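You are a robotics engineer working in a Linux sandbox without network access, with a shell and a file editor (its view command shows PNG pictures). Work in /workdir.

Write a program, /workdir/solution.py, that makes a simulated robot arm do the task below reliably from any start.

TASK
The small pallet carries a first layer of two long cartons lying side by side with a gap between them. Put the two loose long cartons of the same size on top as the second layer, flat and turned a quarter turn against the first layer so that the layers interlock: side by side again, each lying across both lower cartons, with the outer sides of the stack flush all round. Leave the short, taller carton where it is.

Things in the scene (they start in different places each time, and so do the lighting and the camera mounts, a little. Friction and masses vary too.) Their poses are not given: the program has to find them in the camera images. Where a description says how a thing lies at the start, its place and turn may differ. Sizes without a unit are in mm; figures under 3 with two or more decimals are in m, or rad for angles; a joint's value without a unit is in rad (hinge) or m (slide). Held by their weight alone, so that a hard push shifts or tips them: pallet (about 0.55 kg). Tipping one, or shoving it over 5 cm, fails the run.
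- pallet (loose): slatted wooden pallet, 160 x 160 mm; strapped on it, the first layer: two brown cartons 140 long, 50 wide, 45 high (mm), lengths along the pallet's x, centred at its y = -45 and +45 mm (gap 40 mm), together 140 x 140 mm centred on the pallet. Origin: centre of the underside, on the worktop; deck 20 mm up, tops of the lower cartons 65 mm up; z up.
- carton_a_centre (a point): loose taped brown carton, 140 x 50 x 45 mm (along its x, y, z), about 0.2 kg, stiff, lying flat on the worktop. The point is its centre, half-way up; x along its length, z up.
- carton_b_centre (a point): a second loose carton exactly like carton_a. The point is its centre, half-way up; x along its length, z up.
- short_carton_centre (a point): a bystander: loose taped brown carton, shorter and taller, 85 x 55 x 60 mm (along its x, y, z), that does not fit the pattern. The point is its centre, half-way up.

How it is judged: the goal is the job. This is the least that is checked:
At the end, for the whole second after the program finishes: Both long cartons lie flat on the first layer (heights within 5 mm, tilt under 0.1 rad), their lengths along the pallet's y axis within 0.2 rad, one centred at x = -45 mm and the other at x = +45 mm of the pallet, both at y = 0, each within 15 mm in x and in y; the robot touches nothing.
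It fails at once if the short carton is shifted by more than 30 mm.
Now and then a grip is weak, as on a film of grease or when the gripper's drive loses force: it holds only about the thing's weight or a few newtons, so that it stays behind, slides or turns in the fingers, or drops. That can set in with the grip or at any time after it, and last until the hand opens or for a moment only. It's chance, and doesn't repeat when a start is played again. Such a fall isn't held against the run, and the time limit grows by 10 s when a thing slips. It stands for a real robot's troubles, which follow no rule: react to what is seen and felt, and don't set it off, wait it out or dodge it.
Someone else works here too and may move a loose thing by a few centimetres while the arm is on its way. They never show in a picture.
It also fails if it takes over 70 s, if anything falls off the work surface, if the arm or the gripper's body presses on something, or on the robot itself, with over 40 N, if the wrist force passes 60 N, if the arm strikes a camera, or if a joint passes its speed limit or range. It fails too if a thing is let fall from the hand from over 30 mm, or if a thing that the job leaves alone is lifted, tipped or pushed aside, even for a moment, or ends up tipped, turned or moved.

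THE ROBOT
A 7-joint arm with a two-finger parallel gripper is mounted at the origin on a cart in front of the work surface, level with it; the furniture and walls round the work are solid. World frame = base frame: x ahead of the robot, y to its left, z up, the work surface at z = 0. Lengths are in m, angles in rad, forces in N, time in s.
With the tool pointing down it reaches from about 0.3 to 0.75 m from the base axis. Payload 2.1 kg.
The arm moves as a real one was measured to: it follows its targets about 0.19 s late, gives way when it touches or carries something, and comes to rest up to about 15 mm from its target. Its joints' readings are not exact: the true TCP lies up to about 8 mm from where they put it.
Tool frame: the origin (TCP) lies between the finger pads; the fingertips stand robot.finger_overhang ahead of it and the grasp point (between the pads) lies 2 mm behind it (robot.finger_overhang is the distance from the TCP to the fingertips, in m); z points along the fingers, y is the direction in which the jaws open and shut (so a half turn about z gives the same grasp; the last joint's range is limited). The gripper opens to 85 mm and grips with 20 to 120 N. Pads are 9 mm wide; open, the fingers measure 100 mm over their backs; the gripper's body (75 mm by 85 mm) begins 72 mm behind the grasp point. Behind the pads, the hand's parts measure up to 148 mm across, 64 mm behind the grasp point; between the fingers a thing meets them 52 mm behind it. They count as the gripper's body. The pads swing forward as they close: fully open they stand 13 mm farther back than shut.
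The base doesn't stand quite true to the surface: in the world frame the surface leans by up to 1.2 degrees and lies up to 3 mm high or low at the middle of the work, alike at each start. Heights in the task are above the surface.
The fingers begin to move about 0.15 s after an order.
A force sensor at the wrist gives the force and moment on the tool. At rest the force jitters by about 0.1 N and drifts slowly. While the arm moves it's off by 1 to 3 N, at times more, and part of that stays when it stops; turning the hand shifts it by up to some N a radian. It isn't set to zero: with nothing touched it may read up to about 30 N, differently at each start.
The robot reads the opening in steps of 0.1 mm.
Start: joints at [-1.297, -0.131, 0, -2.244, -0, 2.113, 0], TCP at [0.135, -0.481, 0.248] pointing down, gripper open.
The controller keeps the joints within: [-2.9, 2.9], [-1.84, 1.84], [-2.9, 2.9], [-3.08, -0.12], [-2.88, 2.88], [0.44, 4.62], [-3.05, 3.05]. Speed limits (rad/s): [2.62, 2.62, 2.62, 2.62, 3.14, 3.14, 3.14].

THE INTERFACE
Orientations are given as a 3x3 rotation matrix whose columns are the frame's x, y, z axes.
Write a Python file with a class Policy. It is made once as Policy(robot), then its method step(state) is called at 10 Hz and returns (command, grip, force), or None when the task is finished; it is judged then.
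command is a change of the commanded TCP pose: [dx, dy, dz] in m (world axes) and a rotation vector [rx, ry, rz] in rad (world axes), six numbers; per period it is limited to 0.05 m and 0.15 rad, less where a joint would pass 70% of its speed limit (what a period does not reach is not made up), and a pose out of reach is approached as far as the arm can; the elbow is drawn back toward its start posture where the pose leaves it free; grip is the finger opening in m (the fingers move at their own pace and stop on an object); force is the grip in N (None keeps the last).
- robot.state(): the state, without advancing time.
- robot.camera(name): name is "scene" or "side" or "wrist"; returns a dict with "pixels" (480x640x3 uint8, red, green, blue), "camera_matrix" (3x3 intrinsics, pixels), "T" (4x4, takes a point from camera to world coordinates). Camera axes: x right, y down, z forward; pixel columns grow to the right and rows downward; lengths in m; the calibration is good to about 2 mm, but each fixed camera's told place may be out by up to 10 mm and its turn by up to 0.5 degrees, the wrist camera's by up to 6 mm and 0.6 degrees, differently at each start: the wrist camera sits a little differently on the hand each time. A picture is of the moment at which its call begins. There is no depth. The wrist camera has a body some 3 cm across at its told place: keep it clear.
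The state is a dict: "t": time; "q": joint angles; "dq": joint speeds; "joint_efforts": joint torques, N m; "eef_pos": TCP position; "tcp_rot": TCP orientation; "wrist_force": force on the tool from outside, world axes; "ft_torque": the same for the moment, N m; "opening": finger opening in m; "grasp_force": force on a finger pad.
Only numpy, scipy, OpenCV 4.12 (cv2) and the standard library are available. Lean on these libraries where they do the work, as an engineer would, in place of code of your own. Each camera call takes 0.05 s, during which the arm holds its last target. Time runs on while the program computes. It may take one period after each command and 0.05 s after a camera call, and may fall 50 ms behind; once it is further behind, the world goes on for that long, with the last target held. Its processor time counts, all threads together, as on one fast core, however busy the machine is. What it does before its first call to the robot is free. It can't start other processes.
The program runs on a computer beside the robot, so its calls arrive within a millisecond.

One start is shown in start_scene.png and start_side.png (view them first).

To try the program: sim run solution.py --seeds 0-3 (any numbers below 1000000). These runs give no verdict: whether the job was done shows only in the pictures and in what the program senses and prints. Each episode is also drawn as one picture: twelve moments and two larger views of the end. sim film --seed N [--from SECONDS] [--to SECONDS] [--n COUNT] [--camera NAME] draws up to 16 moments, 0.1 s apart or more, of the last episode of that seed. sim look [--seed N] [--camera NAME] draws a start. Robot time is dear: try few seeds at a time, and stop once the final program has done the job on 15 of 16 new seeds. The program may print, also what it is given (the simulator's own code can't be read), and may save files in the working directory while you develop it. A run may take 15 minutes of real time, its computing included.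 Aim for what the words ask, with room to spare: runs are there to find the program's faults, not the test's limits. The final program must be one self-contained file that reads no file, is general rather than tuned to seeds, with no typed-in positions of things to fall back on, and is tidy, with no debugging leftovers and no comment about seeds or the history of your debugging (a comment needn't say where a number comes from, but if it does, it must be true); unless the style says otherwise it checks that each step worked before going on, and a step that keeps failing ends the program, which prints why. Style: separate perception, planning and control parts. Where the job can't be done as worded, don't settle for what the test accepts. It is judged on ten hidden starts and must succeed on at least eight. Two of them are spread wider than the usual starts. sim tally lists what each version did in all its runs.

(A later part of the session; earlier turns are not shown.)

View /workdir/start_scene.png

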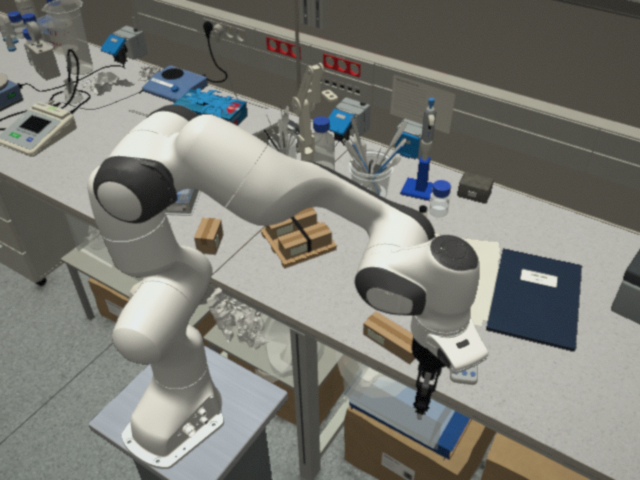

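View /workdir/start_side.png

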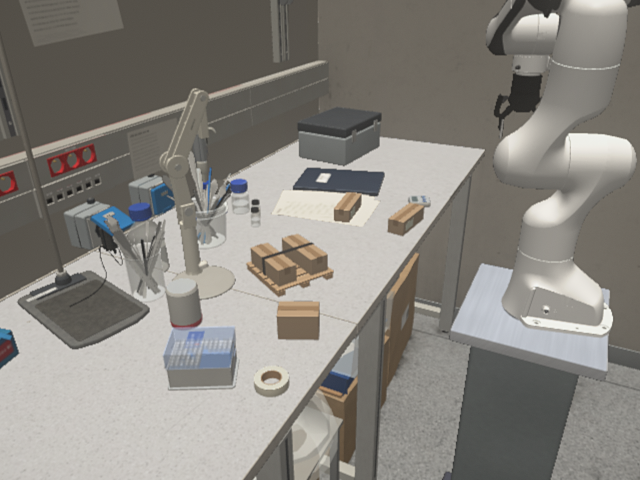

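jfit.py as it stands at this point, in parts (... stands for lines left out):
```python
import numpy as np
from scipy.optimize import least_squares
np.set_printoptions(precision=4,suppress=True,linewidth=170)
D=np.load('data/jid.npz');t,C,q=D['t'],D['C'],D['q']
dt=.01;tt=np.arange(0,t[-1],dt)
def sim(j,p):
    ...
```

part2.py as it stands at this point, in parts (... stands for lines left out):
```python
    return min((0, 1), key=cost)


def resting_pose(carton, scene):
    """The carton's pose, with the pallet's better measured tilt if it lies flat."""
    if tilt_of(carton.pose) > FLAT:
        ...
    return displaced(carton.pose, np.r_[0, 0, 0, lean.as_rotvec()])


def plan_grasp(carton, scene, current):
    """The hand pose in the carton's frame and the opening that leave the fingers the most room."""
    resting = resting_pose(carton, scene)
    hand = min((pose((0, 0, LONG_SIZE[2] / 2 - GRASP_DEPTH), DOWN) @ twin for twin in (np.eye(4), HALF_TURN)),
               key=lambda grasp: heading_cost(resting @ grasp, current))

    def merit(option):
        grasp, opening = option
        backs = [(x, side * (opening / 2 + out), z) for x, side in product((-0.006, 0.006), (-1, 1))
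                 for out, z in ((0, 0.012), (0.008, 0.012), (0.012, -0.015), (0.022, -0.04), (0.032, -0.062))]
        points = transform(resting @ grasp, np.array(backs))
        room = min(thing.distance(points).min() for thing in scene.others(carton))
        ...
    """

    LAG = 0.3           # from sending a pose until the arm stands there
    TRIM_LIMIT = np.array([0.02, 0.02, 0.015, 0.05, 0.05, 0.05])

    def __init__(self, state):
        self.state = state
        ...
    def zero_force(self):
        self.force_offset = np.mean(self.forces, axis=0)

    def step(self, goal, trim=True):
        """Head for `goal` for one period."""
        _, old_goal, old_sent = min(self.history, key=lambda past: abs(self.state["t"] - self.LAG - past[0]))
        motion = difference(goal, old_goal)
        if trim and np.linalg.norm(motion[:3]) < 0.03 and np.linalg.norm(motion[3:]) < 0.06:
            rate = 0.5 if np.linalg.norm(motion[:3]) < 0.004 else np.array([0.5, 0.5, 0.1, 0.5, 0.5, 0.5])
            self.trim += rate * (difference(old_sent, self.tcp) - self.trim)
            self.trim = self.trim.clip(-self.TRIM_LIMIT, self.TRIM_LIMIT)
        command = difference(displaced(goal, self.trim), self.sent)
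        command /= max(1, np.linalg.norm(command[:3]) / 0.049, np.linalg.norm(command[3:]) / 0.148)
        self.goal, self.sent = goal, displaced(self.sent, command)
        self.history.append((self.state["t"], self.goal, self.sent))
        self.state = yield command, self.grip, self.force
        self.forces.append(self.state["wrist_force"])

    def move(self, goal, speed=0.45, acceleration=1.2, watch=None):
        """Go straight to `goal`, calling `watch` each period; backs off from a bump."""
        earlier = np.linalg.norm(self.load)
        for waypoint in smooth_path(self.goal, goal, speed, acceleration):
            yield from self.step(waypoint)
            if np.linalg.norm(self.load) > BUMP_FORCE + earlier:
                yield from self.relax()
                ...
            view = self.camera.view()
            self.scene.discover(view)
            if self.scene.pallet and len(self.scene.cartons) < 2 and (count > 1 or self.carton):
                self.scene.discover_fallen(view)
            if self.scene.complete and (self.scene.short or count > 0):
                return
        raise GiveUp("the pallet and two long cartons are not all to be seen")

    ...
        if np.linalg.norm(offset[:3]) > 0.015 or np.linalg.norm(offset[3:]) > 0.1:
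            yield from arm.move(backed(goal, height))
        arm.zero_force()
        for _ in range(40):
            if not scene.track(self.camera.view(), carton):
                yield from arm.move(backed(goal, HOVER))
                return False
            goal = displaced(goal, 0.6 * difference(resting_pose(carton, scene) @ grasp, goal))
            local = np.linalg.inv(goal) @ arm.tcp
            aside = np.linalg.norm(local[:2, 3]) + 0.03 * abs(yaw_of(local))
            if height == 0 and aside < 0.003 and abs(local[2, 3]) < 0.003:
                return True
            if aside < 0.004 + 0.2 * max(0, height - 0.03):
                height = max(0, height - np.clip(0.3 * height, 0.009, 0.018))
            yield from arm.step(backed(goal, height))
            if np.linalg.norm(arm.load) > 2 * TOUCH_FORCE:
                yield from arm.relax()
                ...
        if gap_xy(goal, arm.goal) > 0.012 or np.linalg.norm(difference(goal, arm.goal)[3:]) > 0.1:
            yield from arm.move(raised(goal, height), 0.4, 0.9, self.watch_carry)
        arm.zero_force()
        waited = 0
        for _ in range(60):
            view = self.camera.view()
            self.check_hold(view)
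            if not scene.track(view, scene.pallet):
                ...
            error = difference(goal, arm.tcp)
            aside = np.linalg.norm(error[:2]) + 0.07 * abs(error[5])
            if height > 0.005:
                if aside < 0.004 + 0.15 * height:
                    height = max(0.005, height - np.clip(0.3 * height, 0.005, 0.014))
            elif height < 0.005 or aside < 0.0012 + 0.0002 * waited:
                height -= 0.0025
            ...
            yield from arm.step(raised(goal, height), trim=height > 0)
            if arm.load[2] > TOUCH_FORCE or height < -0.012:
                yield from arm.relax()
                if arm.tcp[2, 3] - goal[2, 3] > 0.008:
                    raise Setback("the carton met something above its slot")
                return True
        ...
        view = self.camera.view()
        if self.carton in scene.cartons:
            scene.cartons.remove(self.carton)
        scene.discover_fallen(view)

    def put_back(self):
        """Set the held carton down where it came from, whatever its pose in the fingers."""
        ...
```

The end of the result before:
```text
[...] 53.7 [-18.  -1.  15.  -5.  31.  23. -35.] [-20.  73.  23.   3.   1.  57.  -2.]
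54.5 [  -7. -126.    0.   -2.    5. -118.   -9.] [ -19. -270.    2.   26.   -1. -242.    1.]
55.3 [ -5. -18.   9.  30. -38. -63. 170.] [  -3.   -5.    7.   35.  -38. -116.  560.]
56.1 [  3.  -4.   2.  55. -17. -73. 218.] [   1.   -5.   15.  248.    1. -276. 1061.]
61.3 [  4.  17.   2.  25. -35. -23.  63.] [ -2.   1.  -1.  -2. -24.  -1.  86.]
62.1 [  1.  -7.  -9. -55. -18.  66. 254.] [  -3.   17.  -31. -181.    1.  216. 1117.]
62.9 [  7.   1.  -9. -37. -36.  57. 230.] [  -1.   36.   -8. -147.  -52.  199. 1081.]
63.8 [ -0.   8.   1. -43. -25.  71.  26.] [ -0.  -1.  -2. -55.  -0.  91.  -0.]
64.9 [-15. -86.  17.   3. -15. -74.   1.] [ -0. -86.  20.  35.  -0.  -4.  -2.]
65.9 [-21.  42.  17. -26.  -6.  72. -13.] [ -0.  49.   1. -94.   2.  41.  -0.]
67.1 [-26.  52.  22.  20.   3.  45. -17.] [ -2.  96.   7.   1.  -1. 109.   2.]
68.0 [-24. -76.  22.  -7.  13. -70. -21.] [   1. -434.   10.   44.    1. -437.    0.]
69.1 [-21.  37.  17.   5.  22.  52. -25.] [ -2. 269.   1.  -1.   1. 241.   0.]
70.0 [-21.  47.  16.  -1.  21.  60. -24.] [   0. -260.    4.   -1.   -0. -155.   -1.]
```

```bash
cd /workdir; cat > jfit2.py <<'E'
from jsim import *
np.set_printoptions(precision=4,suppress=True,linewidth=170,floatmode='maxprec')
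Kq=np.array([40,30,50,25,35,25,10.]);Kd=np.array([4,6,5,5,3,2,1.]);Kx=np.array([750,750,750,15,15,15.]);Dx=np.array([37,37,37,2,2,2.])
M=np.array([1.2,1.5,1.,.9,.1,.1,.08])
def plant(x,v,u,J,p,dt):
    K=np.diag(Kq)*p[7]+J.T*(Kx*np.repeat(p[8:10],3))@J;D=np.diag(Kd)*p[10]+J.T*Dx@J*p[11]
    A=np.diag(M*p[12])/dt+D+K*dt;f=M*p[12]*v/dt+K@(u-x)
    for _ in range(3): v=np.linalg.solve(A+np.diag(p[:7]/np.maximum(abs(v),.003)),f)
    return x+v*dt,v
if __name__=='__main__':
    D=np.load('data/jid.npz');t,C,q=D['t'],D['C'],D['q'];keep=t<52;t,C,q=t[keep],C[keep],q[keep]
    dt=.05;tt=np.arange(0,t[-1],dt);ts=np.r_[t[1:]-.1,t[-1]];kt=np.r_[0,np.c_[ts,ts+.0999].ravel()]
    kv=np.vstack([C[:1],np.stack([np.vstack([C[:1],C[:-1]]),C],1).reshape(-1,7)])
    I=lambda a,b,V:np.array([np.interp(a,b,V[:,j]) for j in range(7)]).T
    Js=[fk(x)[1] for x in I(tt,t,q)];Jt=np.array([fk(x)[1] for x in q])
    def res(p):
        U=I(tt-p[13],kt,kv);x=q[0];v=np.zeros(7);o=[]
        for u,J in zip(U,Js): x,v=plant(x,v,u,J,p,dt);o.append(x)
        e=I(t,tt,np.array(o))-q
        return (np.einsum('nij,nj->ni',Jt,e)*[1,1,1,.3,.3,.3]).ravel()
    p=np.r_[.6,.8,.6,.9,.6,.4,.3,1,1,1,1,1,1,.03]
    print(res(p).reshape(-1,6).std(0))
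    r=least_squares(res,p,bounds=(0,10),loss='soft_l1',f_scale=.002,max_nfev=20,diff_step=.02);print(r.x,r.fun.reshape(-1,6).std(0));np.save('data/jp2.npy',r.x)
    print((r.fun.reshape(-1,6)[::12]*1e3).round(1))
E
OMP_NUM_THREADS=1 python3 jfit2.py
```

```text
[ 0.0075  0.0132  0.0091  0.0031  0.0044  0.0043]
[ 1.0777  2.1109  0.5237  2.6381  3.5736  2.3406  1.0088  3.2242  0.6898  1.2659  3.0306  0.737   1.8845  0.1012] [ 0.0021  0.0024  0.0028  0.0013  0.0014  0.0015]
[[ 0.8  0.2  0.  -0.   0.   0.5]
 [-2.   3.1 -0.2 -0.7 -1.6  3.4]
 [ 0.3 -1.7  2.9 -0.6 -0.2 -1.5]
 [-2.4 -3.1  3.  -0.9  0.1  0.3]
 [-0.2 -2.   9.2 -0.3 -3.   1.3]
 [ 0.5 -1.   3.6  0.5  0.8 -0.6]
 [-1.1  2.5  3.4 -0.9 -1.   0.8]
 [-1.4  2.8  3.3 -0.5 -1.4  0.7]
 [-1.4 -0.1  2.5  0.4  0.2 -0. ]
 [ 0.1 -0.2  7.4  0.6 -2.8 -0.9]
 [-4.3  1.5  9.4  2.2 -2.4  1.7]
 [ 1.   3.8  6.   2.4 -0.8 -0.9]
 [ 0.2  4.   7.7  2.2  0.  -1.5]
 [ 0.1  3.4  6.1  1.1 -0.2 -0.7]
 [-1.1 -3.3  5.   0.4 -0.8  1.8]
 [-1.6  3.   3.7  3.4  1.6 -2.2]
 [ 1.1 -1.4  5.2  0.1 -0.7 -1.6]
 [ 2.   2.   7.4  1.4 -3.   0.2]
 [-0.9  0.   2.3 -0.8  0.8 -0.1]
 [ 2.8 -0.   8.5  0.4 -2.6 -1.1]
 [-0.6 -1.2 -0.9 -0.4  0.7 -0.8]
 [-4.2 -2.1 -3.2 -1.7  0.5 -0.4]
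 [-0.5  3.8  5.6 -0.4 -2.7  2.1]
 [ 3.2  0.1  4.   0.8 -1.4  0.7]
 [-0.7 -1.5  3.   0.2 -0.6  0.3]
 [-3.7 -1.5  3.4 -1.2 -1.9 -1.3]
 [-2.4 -6.4  8.   0.6 -1.2 -4.3]
 [-1.3 -4.6  6.3 -1.6 -3.4 -1.5]
 [-1.1  1.2  5.7 -1.1 -1.2 -0.1]
 [-3.7  0.7  1.1 -0.2 -0.9  0.6]
 [ 2.7  2.7  8.  -1.1 -4.8  2.4]
 [ 3.8 -0.4  9.2 -0.6 -2.8  0.9]]
```

```bash
cd /workdir; cat > ctl.py <<'E'
from jfit2 import *
from multiprocessing import Pool
P=np.load('data/jp2.npy')
class Sim:
    def __init__(s,T,p):
        s.p=p;s.c=Q0.copy();T0=fk(Q0)[0]
        for w in smooth_path(T0,T,.5,2):s.c=ik(s.c,w,.08,np.eye(7)[2])
        s.x=s.c.copy();s.v=np.zeros(7);s.buf=deque([s.c]*2);s.t=0
    def sub(s,u):
        s.buf.append(u);s.x,s.v=plant(s.x,s.v,s.buf.popleft(),fk(s.x)[1],s.p,.05);s.t+=.05
    def cmd(s,S):
        c=ik(s.c,S,.08,np.eye(7)[2]);s.sub(s.c);s.sub((s.c+c)/2);s.c=c
    def cam(s): s.sub(s.c)
    @property
    def tcp(s):return fk(s.x)[0]
def trial(seed,al,K,sat,zal):
    r=np.random.default_rng(seed);p=P.copy();p[:7]*=r.uniform(.8,1.3,7)
    A=pose((r.uniform(.42,.65),r.uniform(-.35,.35),.14),turn('z',r.uniform(-1.4,1.4))@DOWN);G=pose((r.uniform(.42,.6),r.uniform(-.1,.1),.1),turn('z',r.uniform(-1.4,1.4))@DOWN)
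    S=Sim(A,p);trim=np.zeros(6);H=deque([(0,A,A)],maxlen=6);SAT=np.array([sat,sat,sat,2.5*sat,2.5*sat,2.5*sat]);base=np.zeros(6)
    def step(g):
        nonlocal trim
        _,og,os=min(H,key=lambda h:abs(S.t-.3-h[0]));m=difference(g,og);kick=0
        if np.linalg.norm(m[:2])<.012 and np.linalg.norm(m[3:])<.04:
            e=difference(og,S.tcp)
            trim=trim+np.array([al,al,zal*(abs(m[2])<.008),al,al,al])*(difference(os,S.tcp)-trim)
            kick=np.clip(K*e,-SAT,SAT)*[1,1,0,1,1,1]
        s=displaced(g,trim);H.append((S.t,g,s));S.cmd(displaced(s,kick))
    h=r.choice([.035,.075])
    for w in smooth_path(A,raised(displaced(G,np.r_[r.normal(0,.004,2),0,r.normal(0,.01,3)]),h),.4,.9):step(w)
    step(w);step(w);t0=S.t;E=[]
    for i in range(20):
        S.cam();h=max(h-np.clip(.25*h,.003,.014),-.004 if i>11 else .004);step(raised(displaced(G,np.r_[r.normal(0,.0002,3),r.normal(0,.002,3)]),h));e=difference(G,S.tcp);E.append([np.hypot(*e[:2]),abs(e[5]),np.hypot(*e[3:5])])
    return np.array(E)
def ev(a):
    E=np.array([trial(s,*a) for s in range(14)])*1e3
    return a,np.sqrt((E**2).mean(0))[[3,6,9,12,15,19]].T.round(1).tolist()
if __name__=='__main__':
    with Pool(4) as p:
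        for x in p.imap(ev,[(.5,0,0,0),(.8,0,0,0),(.5,1,.003,0),(.5,2,.003,0),(.3,2,.003,0),(.3,1,.004,0),(.3,3,.002,0),(.2,2,.004,0),(.5,3,.002,0),(.3,.6,.006,0),(.5,.6,.006,0),(.8,.6,.006,0)]):print(*x)
E
OMP_NUM_THREADS=1 python3 ctl.py
```

```text
multiprocessing.pool.RemoteTraceback: 
"""
Traceback (most recent call last):
  File "/workdir/ctl.py", line 35, in ev
    E=np.array([trial(s,*a) for s in range(14)])*1e3
                ~~~~~^^^^^^
  File "/workdir/ctl.py", line 29, in trial
    for w in smooth_path(A,raised(displaced(G,np.r_[r.normal(0,.004,2),0,r.normal(0,.01,3)]),h),.4,.9):step(w)
                                                                                                       ~~~~^^^
  File "/workdir/ctl.py", line 27, in step
    s=displaced(g,trim);H.append((S.t,g,s));S.cmd(displaced(s,kick))
                                                  ~~~~~~~~~^^^^^^^^
  File "/workdir/solution.py", line 60, in displaced
    return pose(matrix[:3, 3] + change[:3],
                                ~~~~~~^^^^
TypeError: 'int' object is not subscriptable
"""

The above exception was the direct cause of the following exception:

Traceback (most recent call last):
  File "/workdir/ctl.py", line 39, in <module>
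    for x in p.imap(ev,[(.5,0,0,0),(.8,0,0,0),(.5,1,.003,0),(.5,2,.003,0),(.3,2,.003,0),(.3,1,.004,0),(.3,3,.002,0),(.2,2,.004,0),(.5,3,.002,0),(.3,.6,.006,0),(.5,.6,.006,0),(.8,.6,.006,0)]):print(*x)
             ~~~~~~^^^^^^^^^^^^^^^^^^^^^^^^^^^^^^^^^^^^^^^^^^^^^^^^^^^^^^^^^^^^^^^^^^^^^^^^^^^^^^^^^^^^^^^^^^^^^^^^^^^^^^^^^^^^^^^^^^^^^^^^^^^^^^^^^^^^^^^^^^^^^^^^^^^^^^^^^^^^^^^^^^^^^^^^^^^
TypeError: 'int' object is not subscriptable
```

```bash
cd /workdir; sed -i 's/;kick=0$/;kick=np.zeros(6)/' ctl.py; OMP_NUM_THREADS=1 python3 ctl.py
```

```text
(0.5, 0, 0, 0) [[5.4, 3.4, 3.6, 2.6, 0.9, 1.3], [12.3, 12.1, 10.2, 7.3, 5.2, 5.7], [17.0, 13.4, 8.0, 6.8, 5.5, 5.3]]
(0.8, 0, 0, 0) [[5.8, 4.7, 3.6, 1.7, 1.6, 1.5], [18.3, 14.4, 8.6, 4.9, 6.0, 6.5], [19.9, 13.4, 7.8, 6.6, 6.5, 5.4]]
(0.5, 1, 0.003, 0) [[5.5, 4.9, 2.4, 2.0, 2.7, 2.5], [16.8, 12.7, 9.1, 7.3, 5.9, 4.3], [20.2, 12.1, 7.7, 4.9, 5.4, 4.9]]
(0.5, 2, 0.003, 0) [[5.6, 5.1, 3.0, 2.8, 3.2, 2.8], [17.2, 12.8, 9.6, 7.1, 6.8, 6.0], [20.4, 12.1, 8.0, 5.1, 5.2, 5.0]]
(0.3, 2, 0.003, 0) [[5.4, 4.2, 2.9, 2.7, 2.8, 2.5], [11.3, 9.0, 9.3, 7.6, 6.1, 5.5], [18.1, 11.1, 7.5, 6.0, 4.6, 4.2]]
(0.3, 1, 0.004, 0) [[5.0, 4.3, 2.2, 1.8, 2.5, 1.9], [12.5, 8.8, 8.8, 6.8, 3.5, 3.5], [18.1, 11.8, 7.4, 5.9, 5.6, 4.2]]
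(0.3, 3, 0.002, 0) [[5.1, 3.4, 2.5, 2.1, 2.3, 1.6], [9.7, 9.4, 8.5, 6.5, 6.1, 5.9], [16.9, 11.0, 7.4, 6.0, 5.2, 4.1]]
(0.2, 2, 0.004, 0) [[5.1, 4.3, 3.3, 3.2, 3.2, 3.2], [10.4, 7.2, 8.3, 7.5, 7.0, 6.6], [17.3, 11.5, 7.3, 6.3, 4.7, 4.9]]
(0.5, 3, 0.002, 0) [[5.7, 4.6, 2.6, 2.2, 2.2, 2.1], [15.1, 13.4, 9.5, 7.3, 5.5, 5.0], [19.4, 11.8, 7.6, 5.9, 4.9, 4.8]]
(0.3, 0.6, 0.006, 0) [[4.8, 3.1, 2.1, 1.1, 1.6, 0.8], [12.3, 9.5, 8.1, 5.7, 4.7, 3.8], [17.4, 11.3, 7.3, 5.5, 6.6, 3.7]]
(0.5, 0.6, 0.006, 0) [[5.2, 4.4, 2.4, 1.1, 1.6, 1.3], [17.4, 11.7, 6.9, 6.3, 5.0, 4.1], [19.5, 12.7, 8.3, 5.2, 5.2, 4.1]]
(0.8, 0.6, 0.006, 0) [[5.5, 5.1, 3.6, 1.5, 1.7, 1.6], [22.3, 9.9, 6.5, 6.5, 5.7, 5.0], [20.8, 13.5, 8.6, 7.2, 4.8, 4.9]]
```

```bash
cd /workdir; python3 - <<'E'
s=open('part1.py').read()
def rep(a,b):
    global s
    assert s.count(a)==1,(s.count(a),a); s=s.replace(a,b)
def between(a,b,new):
    global s
    i=s.index(a);j=s.index(b,i) if b else len(s);s=s[:i]+new+s[j:]
between("class Shape:","    def hides(",'''class Shape:
    """A rigid thing: solid boxes, points along its visible lines, points known to be brown.

    A line is (start, end, outward). Where it is the rim of a plain top face, `outward`
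    points away from that face; otherwise it is zero.
    """

    def __init__(self, boxes, lines, brown=(), spacing=0.004):
        self.boxes = np.array(boxes)
        self.brown = np.reshape(brown, (-1, 3))
        self.corners = np.vstack([corners(solid) for solid in self.boxes])
        self.size = np.ptp(self.corners, axis=0)
        samples = []
        for start, end, outward in np.array(lines):
            length = np.linalg.norm(end - start)
            for point in np.linspace(start, end, round(length / spacing) + 1)[1:-1]:
                samples.append((point, (end - start) / length, outward))
        self.points, self.tangents, outward = np.swapaxes(samples, 0, 1)
        self.rim = outward.any(1)
        self.on_top = self.points[:, 2] > self.points[:, 2].max() - 0.003
        self.tangents[np.cross(outward, self.tangents)[:, 2] < 0] *= -1     # rims run anticlockwise

''')
between("def carton_parts","def tip_reach",'''def carton_parts(centre, size, taped_top=True):
    """The solid, the lines (twelve edges and the tape's borders) and the brown top of a carton."""
    ends = corners(box(centre, size - 2 * EDGE_ROUNDING))
    lines = []
    for start, end in ((ends[i], ends[i | bit]) for i in range(8) for bit in (1, 2, 4) if not i & bit):
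        outward = ((start + end) / 2 - centre) * (1, 1, 0) if start[2] > centre[2] else NOWHERE
        lines.append((start, end, outward))
    for side in (-1, 1) if taped_top else ():
        start, end = (np.add(centre, (x * size[0] / 2, side * TAPE_WIDTH / 2, size[2] / 2)) for x in (-1, 1))
        lines.append((start, end, NOWHERE))
    top = product(np.linspace(-0.42, 0.42, 6), (-0.36, 0, 0.36), (0.5,))
    return box(centre, size), lines, np.array(list(top)) * size + centre


def carton_shape(size, taped_top=True):
    solid, lines, top = carton_parts((0, 0, 0), size, taped_top)
    return Shape([solid], lines, top if taped_top else top[[0, 2, -3, -1]])


def pallet_shape():
    half, reach = PALLET_WIDTH / 2, LONG_SIZE[0] / 2
    boxes = [box((0, 0, DECK_TOP / 2), (PALLET_WIDTH, PALLET_WIDTH, DECK_TOP)),
             box((0, 0, LAYER_TOP), (STRAP_WIDTH, LONG_SIZE[0], 0.002))]
    lines, brown = [], []
    for side in (-1, 1):
        solid, edges, top = carton_parts((0, side * ROW_OFFSET, (DECK_TOP + LAYER_TOP) / 2), LONG_SIZE)
        boxes.append(solid)
        brown.append(top)
        strap_x, strap_z = side * STRAP_WIDTH / 2, LAYER_TOP + 0.001
        lines += [*edges, ((strap_x, -reach, strap_z), (strap_x, reach, strap_z), NOWHERE),
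                  ((side * half, -half, DECK_TOP), (side * half, half, DECK_TOP), NOWHERE)]
    return Shape(boxes, lines, brown)


PALLET, LONG, SHORT = pallet_shape(), carton_shape(LONG_SIZE), carton_shape(SHORT_SIZE)
ON_ITS_SIDE = carton_shape(LONG_SIZE[[0, 2, 1]], taped_top=False)


''')
rep("lines += zip(path, path[1:])","lines += [(start, end, NOWHERE) for start, end in pairwise(path)]")
rep("from itertools import product","from itertools import pairwise, product")
rep("UP = np.array([0.0, 0.0, 1.0])\n","UP = np.array([0.0, 0.0, 1.0])\nNOWHERE = np.zeros(3)\n")
rep('''indices, places, pixels, pixel normals."""''','''indices, places, pixels, pixel normals.

        On a rim the normals point away from the top face.
        """''')
between("LEVEL = np.array","HELD =",'''LEVEL = np.array([0.02, 0.02, 0.01, 0.012, 0.012, 0.3])
FREE = np.array([0.02, 0.02, 0.02, 0.3, 0.3, 0.3])
''')
between("    for reach in (7, 4, 3):","        matrix = view.projection",'''    reach = int(np.clip(0.006 * view.scale(transform(guess, shape.corners)[:, 2].max()), 5, 11))
    for stage, widest in enumerate((0.7 * reach, 2.0, 1.3)):
        outline = view.outline(shape, placed)
        shown = view.shows(outline[1], others) & (shape.on_top[outline[0]] | (stage > 0))
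        if shown.sum() < 10 * (stage + 1):
            return Fit(guess)
        index, points, pixels, normals = (part[shown] for part in outline)
        offsets = view.edges_across(pixels, normals, reach)
        rim = shape.rim[index]
        offsets[rim] = offsets[rim].min(1, keepdims=True)   # the first edge beyond the plain top
''')
rep("np.geomspace(reach / 2, 1.0, 5)","np.geomspace(widest, 1.0, 5)")
rep("if placed[2, 2] > 0.5 and (top := top[view.shows(top, others)]).size:","if (top := top[view.shows(top, others)]).size:")
between("def seed_patches","def is_free",'''def seed_patches(view, height, margin, near, exclude):
    """Patches of pixels, `margin` inside the brown areas, at which a thing's centre may lie."""
    scale = view.scale(height)
    size = int(0.022 * scale) | 1
    mask = cv2.morphologyEx(view.brown, cv2.MORPH_CLOSE, np.ones((size, size), np.uint8))
    inside = cv2.distanceTransform(mask | view.hand, cv2.DIST_L2, 3) > margin * scale
    inside &= cv2.dilate(mask, np.ones((2 * size, 2 * size), np.uint8)) > view.covered(exclude)
    stride = max(2, round(0.004 * scale))
    count, labels = cv2.connectedComponents(inside[::stride, ::stride].astype(np.uint8))
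    for label in range(1, count):
        pixels = np.argwhere(labels == label)[:, ::-1] * stride
        x, y, _ = view.on_plane(pixels, height).T
        keep = (BENCH_X[0] < x) & (x < BENCH_X[1]) & (BENCH_Y[0] < y) & (y < BENCH_Y[1])
        if near is not None:
            keep &= np.hypot(x - near[0], y - near[1]) < near[2]
        if keep.sum() > 3 and view.lookup(mask, pixels[keep]).mean() > 0.3:
            yield pixels[keep]


def detect(view, shape, stances, others=(), exclude=(), near=None, spread=LEVEL, tries=3):
    """Search the brown areas for a shape; returns the good fits, the best first.

    `stances` are the (height of the origin, tilt) pairs to try, each at every yaw;
    `near` = (x, y, radius) narrows the search and the things in `exclude` are skipped.
    """
    middle = shape.corners.min(0) + shape.size / 2
    top = max(height for height, _ in stances) + shape.corners[:, 2].max()
    in_front = view.covered([thing for thing in others if thing.corners[:, 2].max() > top + 0.02])
    maps = np.where((in_front | view.hand)[::2, ::2], 0.3, view.edge_maps)
    fits = []
    for pixels in seed_patches(view, stances[0][0] + middle[2], 0.25 * shape.size[1], near, exclude):
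        guesses = []
        for height, stance in stances:
            origins = view.on_plane(pixels, height + middle[2]) - middle
            shifts = (origins - origins.mean(0)) @ view.projection[:, :3].T
            for spin in SPINS:
                placed = pose(origins.mean(0), spin @ stance)
                _, points, _, normals = view.outline(shape, placed)
                every = slice(None, None, max(1, len(points) // 45))
                bins = np.arctan2(*normals[every, ::-1].T) / np.pi * view.BINS
                u, v, w = (shifts.T[:, :, None] + transform(view.projection, points[every]).T[:, None])
                column = (u / w / 2 + 0.25).astype(int).clip(0, maps.shape[2] - 1)
                row = (v / w / 2 + 0.25).astype(int).clip(0, maps.shape[1] - 1)
                scores = maps[bins.round().astype(int) % view.BINS, row, column].mean(1)
                guesses.append((scores.max(), pose(origins[scores.argmax()], placed[:3, :3])))
        for _, guess in sorted(guesses, key=lambda guess: -guess[0])[:tries]:
            fit = refine(view, shape, guess, others, spread)
            fits.append(refine(view, shape, fit.pose, others, spread) if fit.support > 0.4 else fit)
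    return sorted((fit for fit in fits if fit.good and is_free(fit.pose, others)), key=lambda fit: -fit.rank)


''')
rep("SHIFT_ONLY = np.array([0.01, 0.01, 0.004, 1e-4, 1e-4, 1e-4])\n","SHIFT_ONLY = np.array([0.01, 0.01, 0.004, 1e-4, 1e-4, 1e-4])\nSPINS = [turn(\"z\", angle) for angle in np.radians(np.arange(0, 180, 6))]\n")
rep("        maps[:, self.hand[::2, ::2] > 0] = 0.3\n","")
rep("    def lookup(self",'''    def covered(self, things):
        mask = np.zeros_like(self.hand)
        for thing in things:
            self.paint(mask, thing.corners)
        return mask

    def lookup(self''')
between("def lying(","def facing_like",'''def resting(shape, tilt=(0, 0), level=0.0):
    """The stance of a shape with this roll and pitch whose lowest corner is at `level`."""
    rotation = turn("xy", tilt)
    return level - (shape.corners @ rotation.T)[:, 2].min(), rotation


''')
between("class Scene:","    def track_held",'''class Scene:
    """Where the pallet and the cartons were last seen."""

    def __init__(self):
        self.pallet = self.short = None
        self.cartons = []
        self.up = UP        # the bench's normal as the camera sees it

    def others(self, *but):
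        return [thing for thing in (self.pallet, self.short, *self.cartons) if thing and thing not in but]

    @property
    def complete(self):
        return self.pallet is not None and len(self.cartons) == 2

    def discover(self, view):
        """Update the known things and add those of the missing ones that lie upright on the bench."""
        for thing in self.others():
            self.find(view, thing)
        if not self.pallet:
            self.pallet = self.new_thing(view, PALLET, [resting(PALLET)], self.others())
            if not self.pallet:
                return
            self.up = self.pallet.pose[:3, 2]
        while not self.complete and (carton := self.new_thing(view, LONG, [resting(LONG)], self.others())):
            self.cartons.append(carton)
        self.short = self.short or self.new_thing(view, SHORT, [resting(SHORT)], self.others())

    def discover_fallen(self, view, near=None):
        """Look for a missing long carton on the stack, on its side or leaning; the likelier ways first."""
        leans = [(0, pitch) for pitch in (0.25, -0.25, 0.5, -0.5)] + [(roll, 0) for roll in (0.45, -0.45)]
        skip = self.others(self.pallet)
        for tilts, level in (([(0, 0)], 0.0), ([(0, 0)], LAYER_TOP), (leans, 0.0), (leans, LAYER_TOP - 0.01)):
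            for shape in (LONG, ON_ITS_SIDE):
                stances = [resting(shape, tilt, level) for tilt in tilts]
                if carton := self.new_thing(view, shape, stances, skip, near):
                    self.cartons.append(carton)
                    return

    def new_thing(self, view, shape, stances, exclude, near=None):
        """A thing of this shape that is well in view, or None."""
        for fit in detect(view, shape, stances, self.others(), exclude, near, FREE, 2 + len(stances)):
            in_view = view.shows(transform(fit.pose, shape.points[shape.rim])).mean()
            if fit.support > 0.82 and in_view > 0.85:
                return Thing(shape, fit.pose)
        return None

    def lies_flat(self, thing):
        return thing.pose[:3, 2] @ self.up > np.cos(FLAT)

    def settled(self, thing):
        """The thing's pose, with the bench's better known lean if it lies flat."""
        if not self.lies_flat(thing):
            return thing.pose
        return displaced(thing.pose, np.r_[0, 0, 0, np.cross(thing.pose[:3, 2], self.up)])

    def track(self, view, thing):
        """Update a thing's pose if it is seen where it was."""
        spread = LEVEL if self.lies_flat(thing) else FREE
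        fit = refine(view, thing.shape, self.settled(thing), self.others(thing), spread)
        if fit.good:
            thing.pose = fit.pose
        return fit.good

    def find(self, view, thing):
        """Update a thing's pose if it is seen where it was or some centimetres from there."""
        if self.track(view, thing):
            return True
        if not view.shows(thing.corners).any():
            return False
        x, y, z = thing.pose[:3, 3]
        tilt = turn("z", -yaw_of(thing.pose)) @ thing.pose[:3, :3]
        tilts = [np.eye(3)] if self.lies_flat(thing) else [tilt, HALF_TURN[:3, :3] @ tilt]
        fits = detect(view, thing.shape, [(z, tilt) for tilt in tilts], self.others(thing),
                      near=(x, y, 0.07), spread=FREE)
        if fits:
            thing.pose = facing_like(fits[0].pose, thing.pose)
            self.track(view, thing)
        return bool(fits)

''')
rep("return refine(view, LONG, view.tcp @ guess, spread=HELD)","return refine(view, carton.shape, view.tcp @ guess, spread=HELD)")
open('part1.py','w').write(s)

s=open('part2.py').read()
between("def resting_pose","def plan_grasp","")
s=s.replace("resting_pose(carton, scene)","scene.settled(carton)")
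rep("    resting = scene.settled(carton)\n","    placed = scene.settled(carton)\n")
s=s.replace("resting @ grasp","placed @ grasp").replace("pose((0, 0, LONG_SIZE[2] / 2 - GRASP_DEPTH), DOWN)","pose((0, 0, carton.shape.size[2] / 2 - GRASP_DEPTH), DOWN)")
between("    def step(self, goal, trim","    def move(",'''    def step(self, goal, trim=True):
        """Head for `goal` for one period; with `trim`, correct the error while moving slowly."""
        _, old_goal, old_sent = min(self.history, key=lambda past: abs(self.state["t"] - self.LAG - past[0]))
        motion, push = difference(goal, old_goal), np.zeros(6)
        if trim and np.linalg.norm(motion[:2]) < 0.012 and np.linalg.norm(motion[3:]) < 0.04:
            rate = np.array([0.3, 0.3, 0.2 * (abs(motion[2]) < 0.002), 0.3, 0.3, 0.3])
            self.trim += rate * (difference(old_sent, self.tcp) - self.trim)
            self.trim = self.trim.clip(-self.TRIM_LIMIT, self.TRIM_LIMIT)
            push = (0.6 * difference(old_goal, self.tcp)).clip(-self.PUSH_LIMIT, self.PUSH_LIMIT)
        elif trim:
            self.trim *= 0.8
        trimmed = displaced(goal, self.trim)
        command = difference(displaced(trimmed, push), self.sent)
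        command /= max(1, np.linalg.norm(command[:3]) / 0.049, np.linalg.norm(command[3:]) / 0.148)
        self.goal, self.sent = goal, displaced(self.sent, command)
        self.state = yield command, self.grip, self.force
        self.history.append((self.state["t"] - PERIOD, goal, trimmed))
        self.forces.append(self.state["wrist_force"])

''')
rep("    TRIM_LIMIT = np.array([0.02, 0.02, 0.015, 0.05, 0.05, 0.05])\n","    TRIM_LIMIT = np.array([0.02, 0.02, 0.012, 0.05, 0.05, 0.05])\n    PUSH_LIMIT = np.array([0.006, 0.006, 0.0, 0.015, 0.015, 0.015])\n")
rep("if height == 0 and aside < 0.003 and abs(local[2, 3]) < 0.003:","if height == 0 and aside < 0.002 + 0.0003 * waited and abs(local[2, 3]) < 0.004:")
rep("""        for _ in range(40):
""","""        waited = 0
        for _ in range(40):
""")
rep("""            if aside < 0.004 + 0.2 * max(0, height - 0.03):
                height = max(0, height - np.clip(0.3 * height, 0.009, 0.018))
""","""            waited += height == 0
            if aside < (arm.grip - carton.shape.size[1]) / 3 + 0.3 * max(0, height - 0.035):
                height = max(0, height - np.clip(0.25 * height, 0.006, 0.016))
""")
rep("if aside < 0.004 + 0.15 * height:","if aside < 0.012:")
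rep("height - np.clip(0.3 * height, 0.005, 0.014))","height - np.clip(0.25 * height, 0.003, 0.014))")
rep("goal[2, 3] > 0.008:","goal[2, 3] > 0.012:")
rep("""        scene.discover_fallen(view)

""","""        for thing in scene.others():
            scene.find(view, thing)
        if scene.pallet and not scene.complete:
            scene.discover_fallen(view, near=(*place[:2], 0.15))

""")
open('part2.py','w').write(s)
E
sh mk.sh; python3 t5.py | sed 's/array//g' | grep -v '^ *\[\|^((\[\[';cat > replay.py <<'E'
from fr import *
F=list(frames(sys.argv[1]));sc=Scene();ih=None
for i,(f,st,c,told,mount,things,w) in enumerate(F):
    if i<2 or st['t']>float(sys.argv[2]): continue
    v=mkview(st,c,told,mount);t=time.process_time();out=''
    if w.endswith('survey'): sc.discover(v);out=[x.pose[:3,3]*1e3 for x in sc.others()],sc.up*1e3
    elif w.endswith('recover'): sc.cartons.remove(C);[sc.find(v,x) for x in sc.others()];sc.discover_fallen(v,near=(*st['eef_pos'][:2],.15));out=[x.pose[:3,3]*1e3 for x in sc.others()]
    elif st['opening']<.055:
        if ih is None: ih=np.linalg.inv(v.tcp)@facing_like(C.pose,v.tcp)
        ih=sc.track_held(v,C,ih);out=ih[:3,3]*1e3,'%.3f %.2f'%(pitch_in_hand(ih),refine(v,LONG,C.pose,spread=HELD).support)
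        if 'place' in w: ok=sc.find(v,sc.pallet);r=refine(v,PALLET,sc.pallet.pose,sc.others(sc.pallet));out=*out,ok,r.points,'%.2f'%r.support,sc.pallet.pose[:3,3]*1e3,sc.pallet.pose[:2,2]*1e3,slot_error(C,sc.pallet)[1]*1e3
    else:
        ih=None;C=min(sc.cartons,key=lambda x:gap_xy(x.pose,v.tcp));ok=sc.track(v,C),sc.find(v,C);out=ok,'%.2f'%refine(v,LONG,C.pose).support,C.pose[:3,3]*1e3,C.pose[:2,2]*1e3
        if 'inspect' in w: out=*out,sc.find(v,sc.pallet),slot_error(C,sc.pallet)[1]*1e3
    print('%.2f %-12s %.3f'%(st['t'],w[-12:],time.process_time()-t),*out)
E
python3 replay.py - 70
```

```text
data/p1_0.pkl
0.29 (([492.7,  -6.9,  -1.6]), '0.98') (([ 673.8, -299.2,   35. ]), '0.97') (([ 480.9, -241.4,   31.6]), '1.00')
0.15 (([498.6,  -5.1,   5.2]), '0.84') (([ 675.8, -298.6,   45. ]), '0.88') (([ 487.9, -240.8,   32.9]), '0.97') (([539.1, 353.3,  12.1]), '0.97')
0.06 (([502.3,  -2.6,   7.7]), '0.92') (([ 675.8, -298.6,   45. ]), '0.00') (([ 492.7, -241. ,   33.1]), '0.98') (([542.8, 353.8,  19.2]), '0.97')
0.14 (([497.2,  -0.5,   4.4]), '0.82') (([ 675.8, -298.6,   45. ]), '0.00') (([ 487.9, -237.1,   32. ]), '0.96') (([542.8, 353.8,  19.2]), '0.00')
0.03 (([496.6,  -2.1,   4.3]), '0.90') (([ 675.8, -298.6,   45. ]), '0.00') (([ 487.9, -237.1,   32. ]), '0.00') (([542.8, 353.8,  19.2]), '0.00')
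0.08 (([496.6,  -2.1,   4.3]), '0.00') (([ 667.3, -293.1,   39.9]), '0.94') (([ 481. , -238.3,   31. ]), '0.77') (([542.8, 353.8,  19.2]), '0.00')
data/p1_104730088.pkl
0.29 (([573.3,  59.6,  -1.5]), '0.97') (([ 428.1, -281.1,   32.9]), '0.99')
0.13 (([579.8,  64. ,   2.4]), '0.93') (([ 428.1, -281.1,   32.9]), '0.00') (([510.3, 334.8,  17.7]), '0.99')
0.06 (([574.6,  63.6,   0.9]), '0.95') (([ 428.1, -281.1,   32.9]), '0.00') (([510.3, 334.8,  17.7]), '0.00')
0.13 (([574.6,  63.6,   0.9]), '0.00') (([ 426.6, -280.9,   31.4]), '0.97') (([510.3, 334.8,  17.7]), '0.00')
3.86 stack/survey 0.390 [array([501.8,  -8.1,   3. ]), array([ 680.7, -309.2,   37.1]), array([ 490.5, -245.4,   28.9]), array([543.3, 347.6,  12.6])] [-24.9  32.  999.2]
5.49 n/stack/pick 0.087 (np.False_, True) 0.82 [546.1 358.1  11.7] [-168.3  -15.4]
5.54 k/reach_down 0.019 (np.True_, True) 0.83 [546.6 357.3  11.3] [-196.5   16. ]
5.69 k/reach_down 0.019 (np.True_, True) 0.80 [545.8 357.6  11.7] [-193.  -12.]
5.84 k/reach_down 0.018 (np.True_, True) 0.84 [545.6 357.6  12.3] [-199.6  -23.5]
5.99 k/reach_down 0.021 (np.True_, True) 0.80 [545.8 356.9  12.6] [-202.    15.7]
6.14 k/reach_down 0.019 (np.True_, True) 0.86 [544.6 357.8  13.1] [-154.9   -7.7]
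6.29 k/reach_down 0.092 (np.True_, True) 0.82 [543.4 358.3  13.6] [-130.5  -11.2]
6.44 k/reach_down 0.092 (np.False_, True) 0.84 [542.7 358.5  14.3] [-118.9   -6.3]
6.59 k/reach_down 0.090 (np.False_, True) 0.83 [542.6 358.4  14.8] [-126.1    9.2]
6.74 k/reach_down 0.083 (False, False) 0.82 [542.6 358.4  14.8] [-126.1    9.2]
6.89 k/reach_down 0.092 (False, True) 0.84 [542.5 358.3  14.4] [-120.1   16.7]
7.04 k/reach_down 0.092 (False, True) 0.80 [540.6 358.9  12.3] [-13.9 -21. ]
7.19 k/reach_down 0.086 (False, False) 0.83 [540.6 358.9  12.3] [-13.9 -21. ]
7.34 k/reach_down 0.090 (False, True) 0.84 [542.4 358.7  14.4] [-111.5    6.2]
7.49 k/reach_down 0.094 (False, True) 0.83 [542.8 358.5  14.5] [-123.6   14.8]
7.64 k/reach_down 0.091 (False, True) 0.83 [542.8 358.4  14.5] [-120.    16.1]
7.79 k/reach_down 0.095 (False, True) 0.80 [543.1 358.1  14.1] [-130.    31.9]
7.94 k/reach_down 0.086 (False, False) 0.79 [543.1 358.1  14.1] [-130.    31.9]
8.09 k/reach_down 0.021 (np.True_, True) 0.97 [540.4 357.9  11.7] [-21.1  33.8]
8.24 k/reach_down 0.021 (np.True_, True) 0.97 [540.  358.1  11.8] [-26.   31.9]
8.39 k/reach_down 0.023 (np.True_, True) 0.99 [539.9 358.2  12.2] [-27.8  31.2]
8.54 k/reach_down 0.020 (np.True_, True) 0.91 [539.8 358.2  12.6] [-28.   30.9]
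8.69 k/reach_down 0.019 (np.True_, True) 0.98 [539.6 358.3  12.5] [-28.1  31.7]
8.84 k/reach_down 0.024 (np.True_, True) 0.97 [539.7 358.3  12.6] [-28.3  31.4]
8.99 k/reach_down 0.021 (np.True_, True) 0.99 [539.7 358.3  12.6] [-28.   31.6]
9.14 k/reach_down 0.020 (np.True_, True) 0.92 [539.7 358.2  12.5] [-24.5  33.3]
9.29 k/reach_down 0.021 (np.True_, True) 0.93 [539.8 358.2  12.7] [-21.2  34.1]
9.84 n/stack/pick 0.011 [ 2.4  0.5 14.9] 0.153 0.93
9.99 n/stack/pick 0.011 [ 2.5  0.4 14. ] 0.168 0.93
10.14 n/stack/pick 0.012 [ 2.5  0.4 14.1] 0.169 0.93
10.29 n/stack/pick 0.011 [ 2.5  0.4 13.9] 0.173 0.97
10.44 n/stack/pick 0.010 [ 2.5  0.4 14. ] 0.170 0.93
10.59 n/stack/pick 0.010 [ 2.6  0.4 13.7] 0.174 0.94
10.74 n/stack/pick 0.011 [ 2.5  0.4 14.1] 0.170 0.94
10.89 n/stack/pick 0.010 [ 2.6  0.4 13.8] 0.173 0.93
11.04 n/stack/pick 0.011 [ 2.6  0.4 14.1] 0.172 0.92
12.69 /stack/place 0.133 [ 2.1  0.3 12.8] 0.151 0.95 True 169 0.81 [498.4   1.    1.4] [-33.8  22.4] [-9.4  5.1 38. ]
19.73 tack/recover 0.180 [503.3  -5.1   3.4] [ 680.7 -309.2   37.1] [ 490.5 -245.4   28.9] [545.7 348.   18.5]
28.18 n/stack/pick 0.021 (np.True_, True) 0.81 [543.8 354.4  23.4] [-29.7  30.3]
28.23 k/reach_down 0.019 (np.True_, True) 0.79 [543.7 354.4  23.3] [-29.7  30.3]
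28.38 k/reach_down 0.020 (np.True_, True) 0.79 [543.6 354.3  23. ] [-29.4  30.2]
28.53 k/reach_down 0.019 (np.True_, True) 0.73 [543.5 354.2  22.8] [-28.6  30.5]
28.68 k/reach_down 0.088 (np.False_, True) 0.83 [547.5 354.2  13.8] [-180.8   25.4]
28.83 k/reach_down 0.023 (np.True_, True) 0.82 [546.8 354.3  14.5] [-176.3   40. ]
28.98 k/reach_down 0.093 (np.True_, True) 0.90 [543.7 354.8   9.7] [-29.3  30.4]
29.13 k/reach_down 0.021 (np.True_, True) 0.82 [543.1 355.1  11.1] [-29.6  30.4]
29.28 k/reach_down 0.021 (np.True_, True) 0.87 [542.5 355.3  12.3] [-30.9  29.6]
29.43 k/reach_down 0.020 (np.True_, True) 0.98 [542.2 355.5  12.8] [-30.9  30. ]
29.58 k/reach_down 0.020 (np.True_, True) 0.96 [541.9 355.7  13.4] [-31.5  29.9]
29.73 k/reach_down 0.024 (np.True_, True) 0.90 [541.8 355.9  13.7] [-31.8  30.2]
30.28 n/stack/pick 0.011 [ 3.4  0.3 10.3] 0.101 0.92
30.43 n/stack/pick 0.013 [ 3.3  0.3 10.2] 0.103 0.93
30.58 n/stack/pick 0.011 [ 3.4  0.3 10.3] 0.102 0.89
30.73 n/stack/pick 0.011 [ 3.4  0.3 10.2] 0.105 0.96
30.88 n/stack/pick 0.012 [ 3.3  0.3 10.2] 0.107 0.94
31.03 n/stack/pick 0.011 [ 3.4  0.3 10.2] 0.105 0.92
31.18 n/stack/pick 0.011 [ 3.3  0.3 10.4] 0.103 0.91
31.33 n/stack/pick 0.011 [ 3.2  0.3 10. ] 0.105 0.94
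31.48 n/stack/pick 0.011 [ 3.3  0.3 10. ] 0.106 0.95
33.13 /stack/place 0.136 [2.9 0.1 7.5] 0.107 0.89 False 197 0.43 [503.3  -5.1   3.4] [-29.4  36.9] [ 0.8 -4.8 37. ]
33.18 e/lower_onto 0.137 [3.  0.1 8.3] 0.106 0.94 True 214 0.76 [499.    2.1   1.5] [-40.8  13.2] [-6.6 -5.8 37.3]
33.33 e/lower_onto 0.117 [2.9 0.1 8.2] 0.108 0.92 False 217 0.76 [499.    2.1   1.5] [-40.8  13.2] [-5.  -5.4 37.3]
33.48 e/lower_onto 0.027 [ 2.8 -0.   6.9] 0.107 0.89 True 263 0.78 [497.1   2.4   3.7] [-24.1  28.7] [-3.  -3.8 30.7]
33.63 e/lower_onto 0.027 [2.8 0.  7. ] 0.105 0.87 True 239 0.76 [497.1   2.5   3.1] [-27.1  29. ] [ 1.  -1.6 22.7]
33.78 e/lower_onto 0.031 [3.1 0.2 9.2] 0.107 0.93 True 252 0.77 [497.6   3.    2.5] [-28.   26.8] [ 3.   1.1 15.3]
33.93 e/lower_onto 0.028 [3.2 0.2 9.3] 0.106 0.96 True 248 0.80 [497.5   3.1   2.4] [-29.2  26.1] [ 3.1  1.5 11.7]
34.08 e/lower_onto 0.028 [3.2 0.2 9.5] 0.106 0.95 True 238 0.83 [497.6   3.3   2.4] [-30.4  25.2] [3.5 1.8 8.5]
34.23 e/lower_onto 0.029 [3.2 0.2 9.5] 0.105 0.96 True 231 0.84 [497.5   3.3   2.4] [-31.   24.8] [3.8 1.8 6.1]
34.38 e/lower_onto 0.028 [3.2 0.2 9.5] 0.105 0.95 True 246 0.81 [497.3   3.3   2.5] [-29.3  25.6] [3.1 0.9 4.5]
34.53 e/lower_onto 0.138 [3.2 0.2 9.2] 0.107 0.94 False 274 0.73 [497.3   3.3   2.5] [-29.3  25.6] [ 1.3 -1.2  4.3]
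34.68 e/lower_onto 0.029 [3.  0.1 8.5] 0.106 0.87 True 272 0.78 [497.3   3.1   2.3] [-28.8  26.4] [-0.4 -3.2  4.8]
34.83 e/lower_onto 0.133 [2.9 0.1 7.9] 0.102 0.84 False 273 0.75 [497.3   3.1   2.3] [-28.8  26.4] [-1.1 -3.9  3.8]
34.98 e/lower_onto 0.129 [ 2.7 -0.   6.7] 0.099 0.87 False 273 0.73 [497.3   3.1   2.3] [-28.8  26.4] [-1.8 -4.4  4.6]
36.73 tack/inspect 0.132 (np.True_, True) 0.81 [472.3  35.1  85.4] [-27.   29.8] True [-5.6 -6.8  8.7]
38.32 n/stack/pick 0.083 (np.False_, True) 0.86 [ 486.4 -235.2   20.4] [-212.9    3.2]
38.37 k/reach_down 0.024 (np.True_, True) 0.87 [ 486.4 -234.3   17.4] [-210.   -35.4]
38.52 k/reach_down 0.019 (np.True_, True) 0.86 [ 483.6 -233.5   16.2] [-103.1  -94.3]
38.67 k/reach_down 0.019 (np.True_, True) 0.88 [ 483.6 -233.3   16.4] [-103.3  -96.6]
38.82 k/reach_down 0.019 (np.True_, True) 0.85 [ 484.1 -233.2   17.3] [-121.7  -70.2]
38.97 k/reach_down 0.081 (np.True_, True) 0.80 [ 483.2 -232.7   17.8] [-82.  -56.9]
39.12 k/reach_down 0.089 (np.False_, True) 0.82 [ 483.  -232.5   18.8] [-83.4 -42.9]
39.27 k/reach_down 0.086 (np.False_, True) 0.85 [ 482.8 -232.3   19.1] [-81.  -36.3]
39.42 k/reach_down 0.090 (np.False_, True) 0.86 [ 481.7 -233.8   15.3] [-24.7  32.6]
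39.57 k/reach_down 0.020 (np.True_, True) 0.80 [ 481.9 -233.7   16.8] [-25.3  31.2]
39.72 k/reach_down 0.020 (np.True_, True) 0.84 [ 481.9 -233.4   16.7] [-25.3  31.1]
39.87 k/reach_down 0.020 (np.True_, True) 0.84 [ 481.9 -233.4   17.1] [-24.9  31.4]
40.02 k/reach_down 0.020 (np.True_, True) 0.87 [ 481.9 -233.1   17.2] [-25.1  32. ]
40.17 k/reach_down 0.020 (np.True_, True) 0.91 [ 481.8 -232.9   17.9] [-25.4  32.2]
40.32 k/reach_down 0.019 (np.True_, True) 0.90 [ 481.7 -232.8   18.3] [-25.6  31.7]
40.47 k/reach_down 0.019 (np.True_, True) 0.84 [ 481.7 -232.7   18.3] [-26.   31.8]
40.62 k/reach_down 0.019 (np.True_, True) 0.82 [ 481.7 -232.7   18.3] [-26.3  31.2]
40.77 k/reach_down 0.022 (np.True_, True) 0.85 [ 481.7 -232.7   18.4] [-25.6  31.2]
40.92 k/reach_down 0.020 (np.True_, True) 0.79 [ 481.7 -232.7   18.5] [-26.5  30.6]
41.07 k/reach_down 0.019 (np.True_, True) 0.84 [ 481.6 -232.8   18.5] [-25.5  31.9]
41.22 k/reach_down 0.020 (np.True_, True) 0.87 [ 481.6 -232.7   18.3] [-25.7  31.3]
41.37 k/reach_down 0.018 (np.True_, True) 0.87 [ 481.6 -232.7   18.4] [-26.6  30.2]
41.92 n/stack/pick 0.259 [-1.1  0.8 16.3] -0.016 0.86
42.07 n/stack/pick 0.011 [ 1.3  0.2 11.3] 0.083 0.87
42.22 n/stack/pick 0.010 [ 1.3  0.2 11.2] 0.084 0.86
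42.37 n/stack/pick 0.011 [ 1.3  0.2 11.2] 0.083 0.86
42.52 n/stack/pick 0.012 [ 1.2  0.2 11. ] 0.086 0.84
42.67 n/stack/pick 0.010 [ 1.2  0.2 10.9] 0.085 0.88
42.82 n/stack/pick 0.011 [ 1.1  0.2 10.6] 0.087 0.87
42.97 n/stack/pick 0.010 [ 1.3  0.2 11.3] 0.085 0.86
43.12 n/stack/pick 0.011 [ 1.3  0.2 11. ] 0.084 0.84
43.27 n/stack/pick 0.010 [ 1.3  0.2 11.3] 0.086 0.86
44.62 /stack/place 0.132 [ 1.1  0.1 10.5] 0.083 0.80 True 184 0.83 [497.4  -2.   -0.4] [-25.2  36.6] [-1.9 -4.2 82. ]
44.67 e/lower_onto 0.026 [ 1.1  0.2 10.7] 0.082 0.86 True 194 0.91 [497.3  -2.    0.2] [-24.9  34.8] [-3.  -4.5 80.9]
44.82 e/lower_onto 0.027 [ 1.   0.2 10.3] 0.084 0.87 True 193 0.84 [497.4  -1.8   0. ] [-27.4  33.3] [-6.1 -3.1 79.9]
44.97 e/lower_onto 0.026 [ 1.1  0.2 10.8] 0.082 0.85 True 225 0.84 [497.2  -1.4  -0.1] [-29.1  32. ] [-10.1  -3.6  72.3]
45.12 e/lower_onto 0.026 [ 1.1  0.1 10.5] 0.082 0.85 True 194 0.87 [497.1  -0.6  -0.1] [-29.5  33.1] [-6.9  1.  58.5]
45.27 e/lower_onto 0.025 [ 1.1  0.1 10.3] 0.083 0.84 True 177 0.81 [496.9   0.2  -0.5] [-29.2  33.7] [-3.   5.  46.3]
45.42 e/lower_onto 0.099 [ 1.1  0.1 10.3] 0.081 0.83 False 159 0.74 [496.9   0.2  -0.5] [-29.2  33.7] [ 1.4  7.4 35. ]
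45.67 e/lower_onto 0.024 [ 1.1  0.1 10.5] 0.081 0.82 True 129 0.78 [496.5   0.8  -0.9] [-29.   35.7] [ 7.5  8.2 21.7]
45.90 e/lower_onto 0.024 [ 1.1  0.1 10.4] 0.083 0.85 True 145 0.77 [496.4   1.2  -1.1] [-25.8  35.5] [ 6.8  5.6 22.4]
46.05 e/lower_onto 0.119 [ 1.1  0.1 10.4] 0.082 0.81 False 142 0.66 [496.4   1.2  -1.1] [-25.8  35.5] [ 6.8  4.6 24. ]
46.20 e/lower_onto 0.123 [ 1.   0.1 10.1] 0.086 0.88 True 149 0.86 [488.3  23.1   8.9] [  63.  -122.9] [-41.9  42.4  23.5]
46.35 e/lower_onto 0.119 [ 1.   0.1 10.4] 0.085 0.89 False 130 0.75 [488.3  23.1   8.9] [  63.  -122.9] [40.9 47.5 20.5]
46.50 e/lower_onto 0.160 [ 1.   0.1 10.1] 0.087 0.89 False 141 0.68 [488.3  23.1   8.9] [  63.  -122.9] [40.  52.2 15.7]
46.65 e/lower_onto 0.159 [ 1.   0.1 10.4] 0.086 0.88 False 131 0.71 [488.3  23.1   8.9] [  63.  -122.9] [41.9 54.8  9.5]
46.80 e/lower_onto 0.165 [ 1.   0.2 11.3] 0.084 0.89 False 132 0.79 [488.3  23.1   8.9] [  63.  -122.9] [43.3 55.7  6.7]
46.95 e/lower_onto 0.138 [ 1.   0.2 10.6] 0.087 0.88 False 134 0.74 [488.3  23.1   8.9] [  63.  -122.9] [42.2 57.5  7.6]
47.10 e/lower_onto 0.137 [ 0.9  0.2 11.2] 0.083 0.88 False 158 0.78 [488.3  23.1   8.9] [  63.  -122.9] [41.9 59.4  6. ]
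47.25 e/lower_onto 0.129 [ 1.   0.2 11.2] 0.082 0.83 False 158 0.79 [488.3  23.1   8.9] [  63.  -122.9] [42.1 58.9  5.7]
47.40 e/lower_onto 0.140 [ 1.   0.2 11. ] 0.082 0.83 False 153 0.73 [488.3  23.1   8.9] [  63.  -122.9] [44.2 57.1  5.6]
47.55 e/lower_onto 0.131 [ 1.   0.1 10.4] 0.086 0.88 False 165 0.55 [488.3  23.1   8.9] [  63.  -122.9] [-42.9  54.2   6.4]
47.70 e/lower_onto 0.155 [ 1.   0.2 10.7] 0.084 0.88 False 144 0.55 [488.3  23.1   8.9] [  63.  -122.9] [-40.4  51.5   6.3]
47.85 e/lower_onto 0.122 [ 1.1  0.2 10.9] 0.084 0.85 False 141 0.57 [488.3  23.1   8.9] [  63.  -122.9] [-39.8  50.3   5. ]
56.70 tack/recover 0.368 [492.6  -7.8  -6.6] [ 670.8 -299.4   33.8] [464.5  29.2  77.6] [ 479.  -238.3   27.5]
63.63 n/stack/pick 0.019 (np.True_, True) 0.81 [ 477.1 -232.5   26.6] [-25.6  28.1]
63.68 k/reach_down 0.020 (np.True_, True) 0.81 [ 477.2 -232.5   26.7] [-25.7  27.6]
63.83 k/reach_down 0.021 (np.True_, True) 0.82 [ 477.2 -232.4   26.8] [-25.9  27.3]
63.98 k/reach_down 0.020 (np.True_, True) 0.79 [ 477.2 -232.1   26.4] [-25.4  28. ]
64.13 k/reach_down 0.020 (np.True_, True) 0.80 [ 477.5 -231.6   26.8] [-25.5  28.7]
64.28 k/reach_down 0.084 (np.True_, True) 0.87 [ 474.1 -233.    19.4] [129.2  89.9]
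64.43 k/reach_down 0.020 (np.True_, True) 0.86 [ 474.6 -232.6   19.5] [111.1  87.5]
64.58 k/reach_down 0.022 (np.True_, True) 0.87 [ 474.6 -231.8   20.4] [116.1  69.7]
65.53 n/stack/pick 0.020 (np.True_, True) 0.91 [ 473.  -232.8   22.7] [151.1  32.4]
65.58 k/reach_down 0.110 (np.False_, True) 0.87 [ 473.1 -232.8   22.9] [148.6  32.8]
65.73 k/reach_down 0.020 (np.True_, True) 0.90 [ 473.2 -232.8   23.1] [145.1  35.3]
65.88 k/reach_down 0.020 (np.True_, True) 0.90 [ 473.3 -234.    19.3] [147.6  83.8]
66.03 k/reach_down 0.020 (np.True_, True) 0.91 [ 473.4 -232.7   21.2] [156.5  51.4]
66.18 k/reach_down 0.020 (np.True_, True) 0.89 [ 473.6 -232.8   19.8] [160.6  69.6]
66.33 k/reach_down 0.020 (np.True_, True) 0.88 [ 474.7 -232.5   20. ] [119.8  72.3]
66.48 k/reach_down 0.021 (np.True_, True) 0.89 [ 474.4 -232.    20.5] [136.5  61.3]
66.63 k/reach_down 0.020 (np.True_, True) 0.87 [ 474.2 -231.8   20.4] [143.4  59.3]
66.78 k/reach_down 0.019 (np.True_, True) 0.88 [ 474.5 -231.9   20.3] [130.6  65.6]
66.93 k/reach_down 0.023 (np.True_, True) 0.87 [ 474.5 -232.1   20. ] [125.5  70.5]
67.08 k/reach_down 0.020 (np.True_, True) 0.85 [ 474.2 -232.1   20. ] [138.5  66.2]
67.23 k/reach_down 0.108 (False, True) 0.81 [ 473.7 -228.4   23.5] [178.2 -36.5]
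68.28 n/stack/pick 0.020 (np.True_, True) 0.91 [ 472.8 -233.    22.7] [164.2  37. ]
68.33 k/reach_down 0.020 (np.True_, True) 0.90 [ 472.9 -233.1   22.3] [161.5  41.6]
68.48 k/reach_down 0.023 (np.True_, True) 0.87 [ 473.  -233.2   21.9] [155.9  43.8]
68.63 k/reach_down 0.020 (np.True_, True) 0.88 [ 473.4 -233.    21.7] [144.5  45.7]
68.78 k/reach_down 0.020 (np.True_, True) 0.86 [ 473.9 -232.4   22.1] [131.4  40.6]
68.93 k/reach_down 0.020 (np.True_, True) 0.89 [ 473.8 -232.5   20.6] [151.7  62.2]
69.08 k/reach_down 0.020 (np.True_, True) 0.87 [ 474.6 -232.3   20.4] [127.7  67.8]
69.23 k/reach_down 0.020 (np.True_, True) 0.87 [ 474.3 -231.8   20.7] [141.4  54.9]
Traceback (most recent call last):
  File "/workdir/t5.py", line 11, in <module>
    print(plan_grasp(sc.cartons[0],sc,tcp),choose_slot(sc,sc.cartons[0]))
                                           ~~~~~~~~~~~^^^^^^^^^^^^^^^^^^
  File "/workdir/solution.py", line 652, in choose_slot
    return min((0, 1), key=cost)
  File "/workdir/solution.py", line 650, in cost
    room = min(other.distance(slot[None, :3, 3])[0] for other in scene.cartons if other is not carton)
ValueError: min() iterable argument is empty
```

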